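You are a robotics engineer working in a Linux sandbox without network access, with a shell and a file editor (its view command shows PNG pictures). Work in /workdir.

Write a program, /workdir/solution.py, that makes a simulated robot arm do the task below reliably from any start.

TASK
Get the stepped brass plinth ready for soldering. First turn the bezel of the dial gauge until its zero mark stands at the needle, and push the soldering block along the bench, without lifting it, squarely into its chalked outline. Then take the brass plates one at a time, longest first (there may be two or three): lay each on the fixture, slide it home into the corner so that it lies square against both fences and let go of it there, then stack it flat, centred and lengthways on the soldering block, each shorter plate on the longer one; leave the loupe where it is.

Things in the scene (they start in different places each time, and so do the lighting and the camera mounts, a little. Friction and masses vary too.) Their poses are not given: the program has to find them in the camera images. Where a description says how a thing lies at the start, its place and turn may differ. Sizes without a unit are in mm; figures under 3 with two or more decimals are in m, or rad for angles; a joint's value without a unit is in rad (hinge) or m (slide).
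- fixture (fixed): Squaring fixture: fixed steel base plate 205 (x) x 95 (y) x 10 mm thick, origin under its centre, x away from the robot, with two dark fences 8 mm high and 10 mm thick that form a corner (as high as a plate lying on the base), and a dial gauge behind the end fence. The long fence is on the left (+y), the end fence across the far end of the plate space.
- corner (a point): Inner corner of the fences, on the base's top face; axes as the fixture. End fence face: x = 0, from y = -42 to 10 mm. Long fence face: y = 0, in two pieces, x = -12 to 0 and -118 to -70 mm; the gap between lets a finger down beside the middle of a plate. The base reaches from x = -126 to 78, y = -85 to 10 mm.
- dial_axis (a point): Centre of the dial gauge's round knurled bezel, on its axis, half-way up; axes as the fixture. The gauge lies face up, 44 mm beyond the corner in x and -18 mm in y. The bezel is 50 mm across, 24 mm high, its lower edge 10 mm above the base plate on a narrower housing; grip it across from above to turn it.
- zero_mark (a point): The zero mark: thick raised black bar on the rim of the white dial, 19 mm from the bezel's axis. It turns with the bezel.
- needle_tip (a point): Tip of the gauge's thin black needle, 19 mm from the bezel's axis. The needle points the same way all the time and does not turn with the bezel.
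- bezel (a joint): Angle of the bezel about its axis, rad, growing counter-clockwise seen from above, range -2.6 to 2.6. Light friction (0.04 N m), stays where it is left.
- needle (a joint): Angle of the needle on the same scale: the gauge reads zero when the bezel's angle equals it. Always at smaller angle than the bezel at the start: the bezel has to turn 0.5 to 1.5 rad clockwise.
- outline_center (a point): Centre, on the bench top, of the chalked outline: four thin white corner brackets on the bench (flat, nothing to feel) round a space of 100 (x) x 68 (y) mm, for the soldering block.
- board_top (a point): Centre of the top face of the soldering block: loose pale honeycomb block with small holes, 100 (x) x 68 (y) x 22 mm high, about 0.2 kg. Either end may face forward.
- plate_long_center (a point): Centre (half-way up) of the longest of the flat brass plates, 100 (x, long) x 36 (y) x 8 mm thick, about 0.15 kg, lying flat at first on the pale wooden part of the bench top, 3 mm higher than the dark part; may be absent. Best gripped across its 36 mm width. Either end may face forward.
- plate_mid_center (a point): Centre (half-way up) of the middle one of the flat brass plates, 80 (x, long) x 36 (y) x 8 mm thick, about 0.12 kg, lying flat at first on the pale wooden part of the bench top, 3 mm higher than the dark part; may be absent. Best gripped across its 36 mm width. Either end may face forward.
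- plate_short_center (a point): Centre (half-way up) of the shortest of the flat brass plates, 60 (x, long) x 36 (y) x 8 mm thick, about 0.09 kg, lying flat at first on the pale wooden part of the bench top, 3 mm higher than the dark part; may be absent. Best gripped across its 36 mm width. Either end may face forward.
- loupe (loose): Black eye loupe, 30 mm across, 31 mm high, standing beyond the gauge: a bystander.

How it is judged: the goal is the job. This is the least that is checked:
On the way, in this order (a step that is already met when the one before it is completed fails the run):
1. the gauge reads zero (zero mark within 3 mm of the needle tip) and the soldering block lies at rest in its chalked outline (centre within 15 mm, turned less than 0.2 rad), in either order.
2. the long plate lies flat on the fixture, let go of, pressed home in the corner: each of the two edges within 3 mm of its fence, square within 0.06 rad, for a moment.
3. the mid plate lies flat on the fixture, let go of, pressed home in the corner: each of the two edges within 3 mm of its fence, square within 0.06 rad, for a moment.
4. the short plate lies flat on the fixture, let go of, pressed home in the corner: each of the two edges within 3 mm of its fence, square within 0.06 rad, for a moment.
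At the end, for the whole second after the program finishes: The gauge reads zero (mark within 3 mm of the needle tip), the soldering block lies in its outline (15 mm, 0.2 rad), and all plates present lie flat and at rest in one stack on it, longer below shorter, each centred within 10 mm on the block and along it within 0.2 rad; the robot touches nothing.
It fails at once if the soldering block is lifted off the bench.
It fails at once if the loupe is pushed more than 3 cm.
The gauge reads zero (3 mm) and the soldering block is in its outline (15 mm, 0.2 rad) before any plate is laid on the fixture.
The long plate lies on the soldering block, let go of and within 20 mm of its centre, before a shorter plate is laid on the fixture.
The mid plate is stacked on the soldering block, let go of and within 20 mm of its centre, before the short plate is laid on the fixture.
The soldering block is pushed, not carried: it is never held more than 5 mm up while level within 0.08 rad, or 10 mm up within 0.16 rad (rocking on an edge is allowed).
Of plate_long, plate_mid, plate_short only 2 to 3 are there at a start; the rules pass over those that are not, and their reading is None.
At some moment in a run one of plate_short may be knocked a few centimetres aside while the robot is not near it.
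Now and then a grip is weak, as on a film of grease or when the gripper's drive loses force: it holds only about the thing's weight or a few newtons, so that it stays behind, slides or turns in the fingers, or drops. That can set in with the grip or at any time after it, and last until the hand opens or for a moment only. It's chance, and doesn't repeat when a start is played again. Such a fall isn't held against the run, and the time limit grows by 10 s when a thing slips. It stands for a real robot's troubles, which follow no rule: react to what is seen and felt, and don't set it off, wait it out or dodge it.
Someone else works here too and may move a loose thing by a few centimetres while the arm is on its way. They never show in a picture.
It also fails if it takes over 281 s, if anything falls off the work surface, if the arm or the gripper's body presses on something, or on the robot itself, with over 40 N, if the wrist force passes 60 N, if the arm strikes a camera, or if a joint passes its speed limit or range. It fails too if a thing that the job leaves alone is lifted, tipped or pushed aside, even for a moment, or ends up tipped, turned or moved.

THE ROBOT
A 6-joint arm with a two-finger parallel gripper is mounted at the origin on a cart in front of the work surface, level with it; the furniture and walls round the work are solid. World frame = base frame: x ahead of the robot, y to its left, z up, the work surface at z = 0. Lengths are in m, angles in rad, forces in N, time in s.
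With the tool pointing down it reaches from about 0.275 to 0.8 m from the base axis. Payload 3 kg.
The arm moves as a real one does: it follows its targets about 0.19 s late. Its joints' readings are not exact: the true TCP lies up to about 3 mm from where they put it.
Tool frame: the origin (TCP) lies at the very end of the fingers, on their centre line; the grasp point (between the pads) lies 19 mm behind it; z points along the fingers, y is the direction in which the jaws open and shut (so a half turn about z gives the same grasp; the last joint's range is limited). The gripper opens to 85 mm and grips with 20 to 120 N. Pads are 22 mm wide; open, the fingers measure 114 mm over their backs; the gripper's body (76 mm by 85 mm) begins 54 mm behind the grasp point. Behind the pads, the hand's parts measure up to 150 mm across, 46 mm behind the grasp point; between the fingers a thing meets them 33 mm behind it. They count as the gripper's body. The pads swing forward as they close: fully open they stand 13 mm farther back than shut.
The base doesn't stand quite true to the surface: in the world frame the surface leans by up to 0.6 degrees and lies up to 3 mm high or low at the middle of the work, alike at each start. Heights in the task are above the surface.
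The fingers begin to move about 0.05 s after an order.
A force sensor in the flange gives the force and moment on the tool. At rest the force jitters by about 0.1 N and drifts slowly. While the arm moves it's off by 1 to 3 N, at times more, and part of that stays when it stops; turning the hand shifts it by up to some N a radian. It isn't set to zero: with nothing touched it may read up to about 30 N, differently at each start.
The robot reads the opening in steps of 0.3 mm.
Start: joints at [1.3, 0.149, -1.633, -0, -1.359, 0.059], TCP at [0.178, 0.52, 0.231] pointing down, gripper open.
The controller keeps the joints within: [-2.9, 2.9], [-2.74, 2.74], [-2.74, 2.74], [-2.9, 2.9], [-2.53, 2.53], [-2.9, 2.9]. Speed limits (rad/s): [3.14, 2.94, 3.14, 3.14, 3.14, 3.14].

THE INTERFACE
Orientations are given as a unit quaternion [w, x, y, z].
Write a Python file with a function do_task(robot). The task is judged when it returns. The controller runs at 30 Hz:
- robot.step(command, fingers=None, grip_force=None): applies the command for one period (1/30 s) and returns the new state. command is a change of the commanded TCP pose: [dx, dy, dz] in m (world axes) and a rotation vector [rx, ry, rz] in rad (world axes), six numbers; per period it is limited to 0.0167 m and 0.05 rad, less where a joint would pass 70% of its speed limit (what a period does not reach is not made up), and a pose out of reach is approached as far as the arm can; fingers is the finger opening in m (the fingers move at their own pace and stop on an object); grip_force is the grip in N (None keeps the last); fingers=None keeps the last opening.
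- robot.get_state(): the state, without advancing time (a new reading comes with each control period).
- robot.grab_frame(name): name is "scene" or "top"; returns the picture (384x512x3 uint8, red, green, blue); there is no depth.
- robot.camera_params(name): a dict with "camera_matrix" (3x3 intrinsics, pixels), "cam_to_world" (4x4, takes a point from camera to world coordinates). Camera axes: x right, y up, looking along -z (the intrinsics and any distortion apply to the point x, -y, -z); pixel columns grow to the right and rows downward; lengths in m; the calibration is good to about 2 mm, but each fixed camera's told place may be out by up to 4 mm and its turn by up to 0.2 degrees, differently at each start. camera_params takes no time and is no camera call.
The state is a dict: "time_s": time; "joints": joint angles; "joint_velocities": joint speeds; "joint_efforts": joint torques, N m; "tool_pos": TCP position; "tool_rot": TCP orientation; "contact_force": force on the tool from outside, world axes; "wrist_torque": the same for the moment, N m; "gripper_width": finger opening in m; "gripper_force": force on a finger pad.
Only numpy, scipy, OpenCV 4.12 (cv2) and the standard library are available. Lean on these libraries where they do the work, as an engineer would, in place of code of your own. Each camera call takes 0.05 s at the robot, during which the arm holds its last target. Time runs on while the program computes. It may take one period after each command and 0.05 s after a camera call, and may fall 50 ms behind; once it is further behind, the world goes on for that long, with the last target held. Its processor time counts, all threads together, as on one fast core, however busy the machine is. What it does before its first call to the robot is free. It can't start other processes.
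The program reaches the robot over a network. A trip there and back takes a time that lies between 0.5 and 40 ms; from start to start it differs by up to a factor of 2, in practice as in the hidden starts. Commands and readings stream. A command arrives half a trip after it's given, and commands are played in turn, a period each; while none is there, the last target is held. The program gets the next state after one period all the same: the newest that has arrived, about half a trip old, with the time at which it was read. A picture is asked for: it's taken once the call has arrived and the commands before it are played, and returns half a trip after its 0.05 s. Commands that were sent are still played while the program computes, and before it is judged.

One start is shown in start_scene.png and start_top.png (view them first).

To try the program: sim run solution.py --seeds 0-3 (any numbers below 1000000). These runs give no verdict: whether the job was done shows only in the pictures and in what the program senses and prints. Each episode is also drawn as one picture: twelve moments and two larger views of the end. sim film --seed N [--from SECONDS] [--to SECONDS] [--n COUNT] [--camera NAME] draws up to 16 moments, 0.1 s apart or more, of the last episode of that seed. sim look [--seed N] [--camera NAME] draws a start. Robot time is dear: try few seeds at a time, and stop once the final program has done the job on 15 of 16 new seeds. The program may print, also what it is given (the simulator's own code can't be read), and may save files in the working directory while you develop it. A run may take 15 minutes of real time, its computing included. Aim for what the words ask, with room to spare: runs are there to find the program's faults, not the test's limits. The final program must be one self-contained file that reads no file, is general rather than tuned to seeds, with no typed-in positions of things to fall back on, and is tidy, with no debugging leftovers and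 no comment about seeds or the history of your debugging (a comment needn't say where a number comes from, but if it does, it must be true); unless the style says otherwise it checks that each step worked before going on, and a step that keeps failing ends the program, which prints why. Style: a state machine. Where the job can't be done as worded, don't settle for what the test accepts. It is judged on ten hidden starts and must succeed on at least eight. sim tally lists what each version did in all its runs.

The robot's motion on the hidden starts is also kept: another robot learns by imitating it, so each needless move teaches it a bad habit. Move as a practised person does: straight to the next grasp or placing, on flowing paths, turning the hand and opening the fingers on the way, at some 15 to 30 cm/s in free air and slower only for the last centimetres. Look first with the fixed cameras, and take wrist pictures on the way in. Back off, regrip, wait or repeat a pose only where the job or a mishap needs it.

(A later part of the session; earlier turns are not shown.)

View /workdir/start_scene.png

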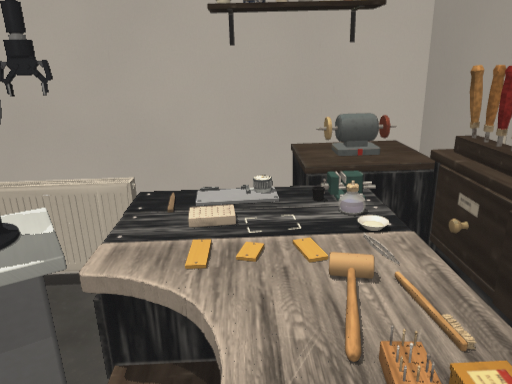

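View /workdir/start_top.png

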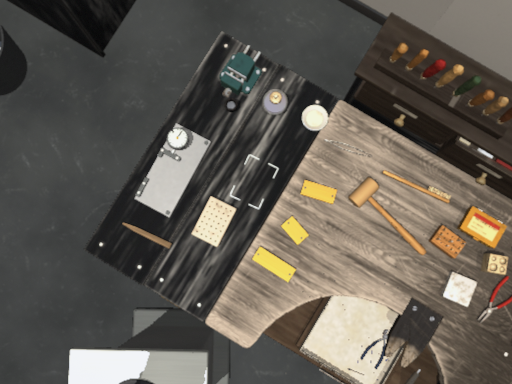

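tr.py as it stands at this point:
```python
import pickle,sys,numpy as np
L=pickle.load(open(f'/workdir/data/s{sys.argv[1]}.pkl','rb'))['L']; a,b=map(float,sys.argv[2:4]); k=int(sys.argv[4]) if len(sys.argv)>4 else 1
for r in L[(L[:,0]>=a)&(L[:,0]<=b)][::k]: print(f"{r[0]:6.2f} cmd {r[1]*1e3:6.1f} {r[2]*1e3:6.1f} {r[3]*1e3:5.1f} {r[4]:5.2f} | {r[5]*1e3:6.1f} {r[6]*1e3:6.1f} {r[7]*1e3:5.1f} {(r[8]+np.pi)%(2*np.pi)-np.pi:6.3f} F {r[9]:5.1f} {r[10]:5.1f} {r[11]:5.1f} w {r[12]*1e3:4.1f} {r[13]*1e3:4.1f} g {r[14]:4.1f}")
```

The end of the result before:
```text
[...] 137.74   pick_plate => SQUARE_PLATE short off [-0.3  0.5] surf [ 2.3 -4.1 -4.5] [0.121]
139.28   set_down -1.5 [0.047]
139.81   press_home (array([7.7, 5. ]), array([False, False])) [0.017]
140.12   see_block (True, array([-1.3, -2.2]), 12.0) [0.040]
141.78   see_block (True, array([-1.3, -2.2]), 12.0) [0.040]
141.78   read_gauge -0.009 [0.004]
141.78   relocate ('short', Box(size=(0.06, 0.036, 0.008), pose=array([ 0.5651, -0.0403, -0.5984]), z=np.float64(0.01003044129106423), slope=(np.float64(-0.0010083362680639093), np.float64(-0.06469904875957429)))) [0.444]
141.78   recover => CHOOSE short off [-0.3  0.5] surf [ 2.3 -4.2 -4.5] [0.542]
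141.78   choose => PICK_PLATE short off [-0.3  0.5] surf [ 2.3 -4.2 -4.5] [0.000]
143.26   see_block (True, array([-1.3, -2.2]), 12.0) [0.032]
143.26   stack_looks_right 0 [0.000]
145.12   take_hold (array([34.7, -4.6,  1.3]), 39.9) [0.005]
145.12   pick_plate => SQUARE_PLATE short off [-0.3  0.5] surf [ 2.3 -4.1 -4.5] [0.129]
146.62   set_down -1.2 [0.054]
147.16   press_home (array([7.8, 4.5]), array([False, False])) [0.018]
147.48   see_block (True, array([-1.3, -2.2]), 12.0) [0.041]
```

```bash
cd /workdir; python3 tr.py 7 14.8 15.9 2; echo; python3 tr.py 7 18.7 19.7 2; echo; python3 tr.py 7 24.2 25.4 2;  echo; python3 tr.py 7 47.9 49.5 2; echo;  python3 tr.py 7 97.4 99.6 3
```

```text
 14.82 cmd  342.6 -309.0   0.4 -1.89 |  342.8 -308.7   2.3 -1.888 F  -4.6  -8.5   6.6 w 56.0 55.9 g  3.0
 14.89 cmd  342.6 -309.0  10.9 -1.89 |  342.7 -308.7   2.2 -1.888 F  -4.3  -8.3  16.3 w 56.0 55.9 g  7.8
 14.96 cmd  342.6 -309.0   9.3 -1.89 |  342.7 -308.7   2.2 -1.888 F  -4.0  -8.6  15.6 w 56.0 55.9 g  7.7
 15.03 cmd  342.6 -309.0   8.3 -1.89 |  342.6 -308.6   2.7 -1.888 F  -4.1  -9.0   0.3 w 56.0 55.9 g  0.0
 15.09 cmd  342.6 -309.0   7.6 -1.89 |  341.9 -308.0   3.6 -1.888 F  -3.8  -8.7   1.6 w 53.3 55.9 g  0.0
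 15.16 cmd  342.6 -309.0   7.2 -1.89 |  341.5 -307.7   4.6 -1.888 F  -3.6  -8.4   0.6 w 47.6 53.7 g  0.0
 15.22 cmd  342.6 -309.0   6.9 -1.89 |  341.7 -307.9   5.4 -1.888 F  -3.9  -8.9   0.3 w 41.6 48.5 g  0.0
 15.29 cmd  342.6 -309.0   6.5 -1.89 |  341.9 -308.1   5.8 -1.888 F  -3.7  -9.0   0.2 w 36.9 42.7 g  0.0
 15.36 cmd  342.6 -309.0   6.5 -1.89 |  342.0 -308.1   6.1 -1.888 F  -3.9  -8.8   0.3 w  0.0 37.5 g  0.0
 15.43 cmd  342.6 -309.0   6.5 -1.89 |  342.1 -308.2   6.4 -1.888 F  -3.7  -8.2   5.8 w  0.0 34.7 g 39.3
 15.49 cmd  342.6 -309.0   7.4 -1.89 |  342.1 -308.2   6.4 -1.888 F  -3.7  -8.5   1.9 w  0.0 34.7 g 39.7
 15.56 cmd  342.6 -309.0  10.5 -1.89 |  342.1 -308.2   6.5 -1.888 F  -3.8  -8.6   1.9 w  0.0 34.7 g 39.7
 15.62 cmd  342.6 -309.0  17.6 -1.89 |  342.1 -308.2   6.5 -1.888 F  -4.0  -9.1  -1.7 w  0.0 34.7 g 39.9
 15.69 cmd  343.0 -308.4  28.2 -1.89 |  341.7 -307.9   7.9 -1.888 F  -4.2  -8.9  -2.1 w  0.0 34.7 g 40.0
 15.76 cmd  345.2 -305.5  41.7 -1.87 |  340.7 -307.2  11.4 -1.888 F  -4.1  -8.4  -2.3 w  0.0 34.7 g 40.0
 15.82 cmd  350.0 -299.0  53.6 -1.84 |  339.6 -306.3  17.9 -1.888 F  -4.2  -9.0  -2.7 w  0.0 34.7 g 40.0
 15.89 cmd  357.5 -289.1  61.9 -1.80 |  339.6 -306.1  28.0 -1.887 F  -4.5  -8.5  -1.2 w  0.0 34.7 g 40.0

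 18.73 cmd  550.7  -30.5  11.1 -0.60 |  551.7  -30.2  13.5 -0.605 F  -0.8 -10.2  -0.5 w  0.0 34.7 g 40.0
 18.79 cmd  550.7  -30.5  10.7 -0.60 |  551.2  -30.2  12.7 -0.605 F  -0.3 -10.0  -0.9 w  0.0 34.7 g 40.0
 18.86 cmd  550.7  -30.5  10.3 -0.60 |  551.0  -30.2  12.2 -0.605 F  -0.3 -10.0  -0.4 w  0.0 34.7 g 40.0
 18.93 cmd  550.7  -30.5   9.9 -0.60 |  551.0  -30.2  11.8 -0.605 F  -0.4 -10.2   0.3 w  0.0 34.7 g 40.0
 18.99 cmd  550.7  -30.5   9.5 -0.60 |  551.0  -30.2  11.4 -0.605 F  -0.8 -10.5   0.7 w  0.0 34.7 g 40.2
 19.06 cmd  550.7  -30.5  11.4 -0.60 |  551.0  -30.2  11.3 -0.605 F  -2.1 -10.7  10.4 w  0.0 34.7 g 41.2
 19.12 cmd  552.0  -30.4  11.4 -0.60 |  551.0  -30.2  11.3 -0.605 F  -2.2 -10.9  11.7 w  0.0 34.7 g 41.3
 19.19 cmd  553.2  -30.4  11.4 -0.60 |  551.0  -30.2  11.3 -0.605 F  -2.0 -10.5  11.5 w  0.0 34.7 g 41.3
 19.26 cmd  554.5  -30.3  11.5 -0.60 |  551.0  -30.2  11.3 -0.605 F  -2.1 -10.7  11.9 w  0.0 34.7 g 41.3
 19.32 cmd  555.8  -30.3  11.6 -0.60 |  551.0  -30.2  11.2 -0.605 F  -4.7  -9.5  29.8 w  0.0 34.7 g 43.2
 19.39 cmd  557.1  -30.2  12.0 -0.60 |  551.1  -30.2  11.2 -0.605 F -12.6  -8.8  34.0 w  0.0 34.7 g 43.6
 19.46 cmd  558.4  -30.2  12.5 -0.60 |  551.1  -30.2  11.2 -0.605 F -17.7  -8.4  35.5 w  0.0 34.7 g 43.8
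 19.52 cmd  551.1  -30.2  11.2 -0.60 |  551.1  -30.2  11.2 -0.605 F -22.3  -7.5  37.0 w  0.0 34.7 g 44.0
 19.59 cmd  551.1  -30.2  11.2 -0.60 |  551.1  -30.2  11.2 -0.605 F -20.3  -7.5  38.4 w 48.0 34.7 g 44.1
 19.66 cmd  551.1  -30.2  11.2 -0.60 |  551.3  -30.3  10.9 -0.605 F  -0.4 -10.0  -0.9 w 48.0 37.1 g  0.0

 24.23 cmd  552.6  -30.6  16.7 -0.60 |  552.8  -30.4   7.2 -0.601 F  -1.6  -9.6  13.2 w 56.0 55.9 g  6.4
 24.29 cmd  552.6  -30.6  14.8 -0.60 |  552.8  -30.4   7.2 -0.601 F  -2.0  -9.5  13.2 w 56.0 55.9 g  6.3
 24.36 cmd  552.6  -30.6  13.5 -0.60 |  552.7  -30.4   7.4 -0.601 F  -0.6 -10.2   0.5 w 56.0 55.9 g  0.0
 24.43 cmd  552.6  -30.6  12.8 -0.60 |  551.8  -30.4   8.0 -0.601 F  -0.9 -10.6   0.0 w 55.0 55.9 g  0.0
 24.49 cmd  552.6  -30.6  12.3 -0.60 |  551.1  -30.4   8.9 -0.601 F  -1.0 -10.7   0.2 w 51.0 55.3 g  0.0
 24.56 cmd  552.6  -30.6  11.9 -0.60 |  551.3  -30.4   9.8 -0.601 F  -0.8 -10.2   0.7 w 45.4 51.6 g  0.0
 24.62 cmd  552.6  -30.6  11.7 -0.60 |  551.6  -30.4  10.4 -0.601 F  -1.0 -10.1   0.7 w 40.2 46.4 g  0.0
 24.69 cmd  552.6  -30.6  11.4 -0.60 |  551.8  -30.4  10.8 -0.601 F  -0.6 -10.4   1.1 w  0.0 40.8 g  0.0
 24.76 cmd  552.6  -30.6  11.4 -0.60 |  551.9  -30.4  11.1 -0.601 F  -4.4 -12.7  11.0 w  0.0 35.6 g  9.6
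 24.82 cmd  552.6  -30.6  11.4 -0.60 |  551.9  -30.4  11.3 -0.601 F  -0.5 -10.0   0.2 w  0.0 34.7 g 39.9
 24.89 cmd  552.4  -30.6  11.8 -0.60 |  551.9  -30.4  11.3 -0.601 F  -0.4  -9.9  -0.2 w  0.0 34.7 g 39.9
 24.96 cmd  551.5  -30.5  14.0 -0.60 |  551.9  -30.4  11.3 -0.601 F  -0.2 -10.3   0.3 w  0.0 34.7 g 39.9
 25.02 cmd  550.9  -30.4  15.7 -0.60 |  551.9  -30.4  11.4 -0.601 F  -0.8 -10.4  -1.0 w  0.0 34.7 g 39.9
 25.09 cmd  550.5  -30.4  16.6 -0.60 |  552.4  -30.4  12.7 -0.601 F  -0.8 -10.4  -0.9 w  0.0 34.7 g 39.9
 25.16 cmd  550.5  -30.4  16.2 -0.60 |  552.5  -30.4  14.8 -0.601 F  -1.0  -9.7  -1.1 w  0.0 34.7 g 40.0
 25.23 cmd  550.5  -30.4  15.8 -0.60 |  552.8  -30.4  16.8 -0.602 F  -0.4  -9.8  -0.4 w  0.0 34.7 g 40.0
 25.29 cmd  550.5  -30.4  15.4 -0.60 |  552.8  -30.4  17.7 -0.603 F  -0.5  -9.7  -0.2 w  0.0 34.7 g 40.0
 25.36 cmd  550.5  -30.4  15.0 -0.60 |  552.0  -30.4  17.4 -0.604 F   0.1  -9.7  -0.2 w  0.0 34.7 g 40.0

 47.91 cmd  550.6  -30.5  11.0 -0.60 |  551.4  -30.3  15.1 -0.604 F   0.3 -10.5   1.6 w  0.0 34.4 g 41.9
 47.98 cmd  550.6  -30.5  10.6 -0.60 |  551.5  -30.3  14.2 -0.604 F   0.9 -11.4   3.6 w  0.0 34.4 g 42.1
 48.04 cmd  550.6  -30.5  13.9 -0.60 |  551.5  -30.3  13.8 -0.604 F  -1.9 -11.4  26.5 w  0.0 34.4 g 44.5
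 48.11 cmd  551.9  -30.4  14.3 -0.60 |  551.5  -30.3  13.8 -0.604 F  -1.9 -11.1  25.8 w  0.0 34.4 g 44.5
 48.17 cmd  553.1  -30.4  14.6 -0.60 |  551.6  -30.3  13.9 -0.604 F  -1.9 -11.0  25.7 w  0.0 34.4 g 44.5
 48.24 cmd  554.4  -30.3  14.9 -0.60 |  551.5  -30.3  13.9 -0.604 F  -2.1 -11.0  25.8 w  0.0 34.4 g 44.5
 48.31 cmd  555.6  -30.2  15.3 -0.60 |  551.6  -30.3  13.9 -0.604 F  -4.2 -11.1  23.0 w  0.0 34.4 g 44.2
 48.38 cmd  556.8  -30.2  15.4 -0.60 |  551.6  -30.3  13.9 -0.604 F  -4.2 -11.3  15.7 w  0.0 34.4 g 43.4
 48.44 cmd  558.1  -30.1  15.6 -0.60 |  551.6  -30.3  13.9 -0.605 F  -7.7 -10.8  16.2 w  0.0 34.4 g 43.5
 48.51 cmd  559.3  -30.1  15.7 -0.60 |  551.6  -30.3  13.9 -0.605 F -11.8 -10.3  19.0 w  0.0 34.4 g 43.8
 48.58 cmd  560.5  -30.0  15.9 -0.60 |  551.7  -30.3  13.9 -0.605 F -16.2 -10.5  22.5 w  0.0 34.4 g 44.1
 48.64 cmd  561.8  -30.0  16.2 -0.60 |  551.8  -30.3  13.9 -0.605 F -16.4  -9.1  22.6 w  0.0 34.4 g 44.1
 48.71 cmd  563.0  -29.9  16.5 -0.60 |  553.4  -30.3  13.9 -0.605 F  -9.3  -9.1  13.3 w  0.0 34.4 g 43.1
 48.77 cmd  564.0  -29.9  16.5 -0.60 |  555.1  -30.3  14.0 -0.605 F  -6.6 -10.1   8.7 w  0.0 34.4 g 42.6
 48.84 cmd  564.9  -29.9  16.5 -0.60 |  556.7  -30.3  14.0 -0.605 F  -4.9  -9.3   6.0 w  0.0 34.4 g 42.3
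 48.91 cmd  565.6  -29.9  16.5 -0.60 |  558.2  -30.2  14.0 -0.605 F  -3.3 -10.4   3.3 w  0.0 34.4 g 42.1
 48.98 cmd  566.0  -30.0  16.5 -0.60 |  559.2  -30.3  14.0 -0.605 F -13.0 -13.3   7.3 w  0.0 34.4 g 42.5
 49.04 cmd  559.2  -30.3  14.0 -0.60 |  559.2  -30.3  14.0 -0.605 F -15.0 -12.4   9.6 w  0.0 34.4 g 42.8
 49.11 cmd  559.2  -30.3  14.0 -0.60 |  559.2  -30.3  13.9 -0.605 F -14.0 -12.3  12.4 w 48.0 34.4 g 43.1
 49.17 cmd  559.2  -30.3  14.0 -0.60 |  559.3  -30.3  13.8 -0.605 F  -0.5  -9.4  -1.0 w 48.0 36.8 g  0.0
 49.24 cmd  559.2  -30.3  14.0 -0.60 |  560.2  -30.3  13.1 -0.605 F   0.0  -8.7   1.4 w 48.0 46.4 g  0.0
 49.46 cmd  559.2  -30.3  14.0 -0.60 |  558.2  -30.3  12.1 -0.605 F  -0.4 -10.0   0.9 w 48.0 47.9 g  0.0

 97.41 cmd  556.1  -33.7  11.4 -0.60 |  555.8  -34.4  11.3 -0.605 F  -1.4  -9.6  14.1 w  0.0 34.7 g 41.4
 97.51 cmd  558.0  -33.6  11.5 -0.60 |  555.8  -34.4  11.3 -0.605 F  -1.6  -9.2  14.2 w  0.0 34.7 g 41.4
 97.61 cmd  559.9  -33.4  11.6 -0.60 |  555.7  -34.4  11.0 -0.605 F   2.1  -8.7   5.1 w  0.0 34.7 g 41.5
 97.71 cmd  561.9  -33.2  11.8 -0.60 |  556.0  -34.4  10.5 -0.605 F  -1.2 -10.9  16.7 w  0.0 34.7 g 51.3
 97.81 cmd  563.7  -33.1  12.0 -0.60 |  557.8  -34.4  10.4 -0.606 F  -1.9  -9.9  15.1 w  0.0 35.3 g 33.0
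 97.91 cmd  565.3  -32.9  12.1 -0.60 |  560.1  -34.4  10.5 -0.606 F  -0.2 -10.2  13.1 w  0.0 35.3 g 31.9
 98.01 cmd  566.6  -32.7  12.2 -0.60 |  561.6  -34.4  10.5 -0.607 F  -1.1  -9.9  12.0 w  0.0 35.3 g 31.3
 98.11 cmd  567.7  -32.6  12.3 -0.60 |  563.0  -34.4  10.5 -0.607 F  -1.1 -10.1  11.2 w  0.0 35.3 g 30.8
 98.21 cmd  568.5  -32.4  12.4 -0.60 |  564.3  -34.4  10.5 -0.607 F  -0.7 -10.0  10.0 w  0.0 35.3 g 30.5
 98.31 cmd  569.3  -32.3  12.4 -0.60 |  565.0  -34.5  10.4 -0.607 F  -3.6 -11.4  12.1 w  0.0 35.3 g 31.5
 98.41 cmd  570.0  -32.4  12.5 -0.60 |  565.2  -34.6  10.4 -0.607 F  -5.4 -14.9  13.6 w  0.0 35.3 g 31.9
 98.51 cmd  570.5  -32.7  12.6 -0.60 |  565.7  -34.9  10.4 -0.607 F  -6.5 -15.6  14.1 w  0.0 35.3 g 32.0
 98.61 cmd  570.8  -33.3  12.8 -0.60 |  566.0  -35.0  10.4 -0.607 F  -8.3 -17.8  14.2 w  0.0 35.3 g 32.1
 98.71 cmd  571.0  -34.1  12.9 -0.60 |  566.2  -35.2  10.4 -0.607 F  -9.1 -19.0  14.0 w  0.0 35.3 g 32.0
 98.81 cmd  571.2  -35.0  13.1 -0.60 |  566.3  -35.2  10.4 -0.607 F  -9.2 -19.8  13.2 w  0.0 35.3 g 31.7
 98.91 cmd  571.3  -35.8  13.2 -0.60 |  566.4  -35.3  10.4 -0.607 F  -9.0 -20.5  12.1 w  0.0 35.3 g 31.3
 99.01 cmd  571.5  -36.6  13.3 -0.60 |  566.4  -35.3  10.4 -0.606 F  -9.9 -20.7  11.7 w  0.0 35.3 g 30.9
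 99.11 cmd  571.6  -37.5  13.3 -0.60 |  566.5  -35.3  10.4 -0.605 F  -9.9 -21.5  11.0 w  0.0 35.3 g 30.6
 99.21 cmd  571.8  -38.2  13.4 -0.60 |  566.8  -35.7  10.4 -0.604 F  -5.7 -15.4   6.6 w  0.0 35.3 g 28.0
 99.31 cmd  572.3  -38.5  13.4 -0.60 |  567.2  -36.0  10.5 -0.603 F  -4.0 -12.7   5.0 w  0.0 35.0 g 32.0
 99.41 cmd  573.1  -38.5  13.4 -0.60 |  567.8  -36.4  10.6 -0.602 F  -3.9 -11.8   0.7 w  0.0 35.0 g 31.7
 99.51 cmd  568.2  -36.7  10.7 -0.60 |  569.4  -37.4  11.1 -0.602 F  -4.2 -14.3  -0.4 w  0.0 35.0 g 32.4
```

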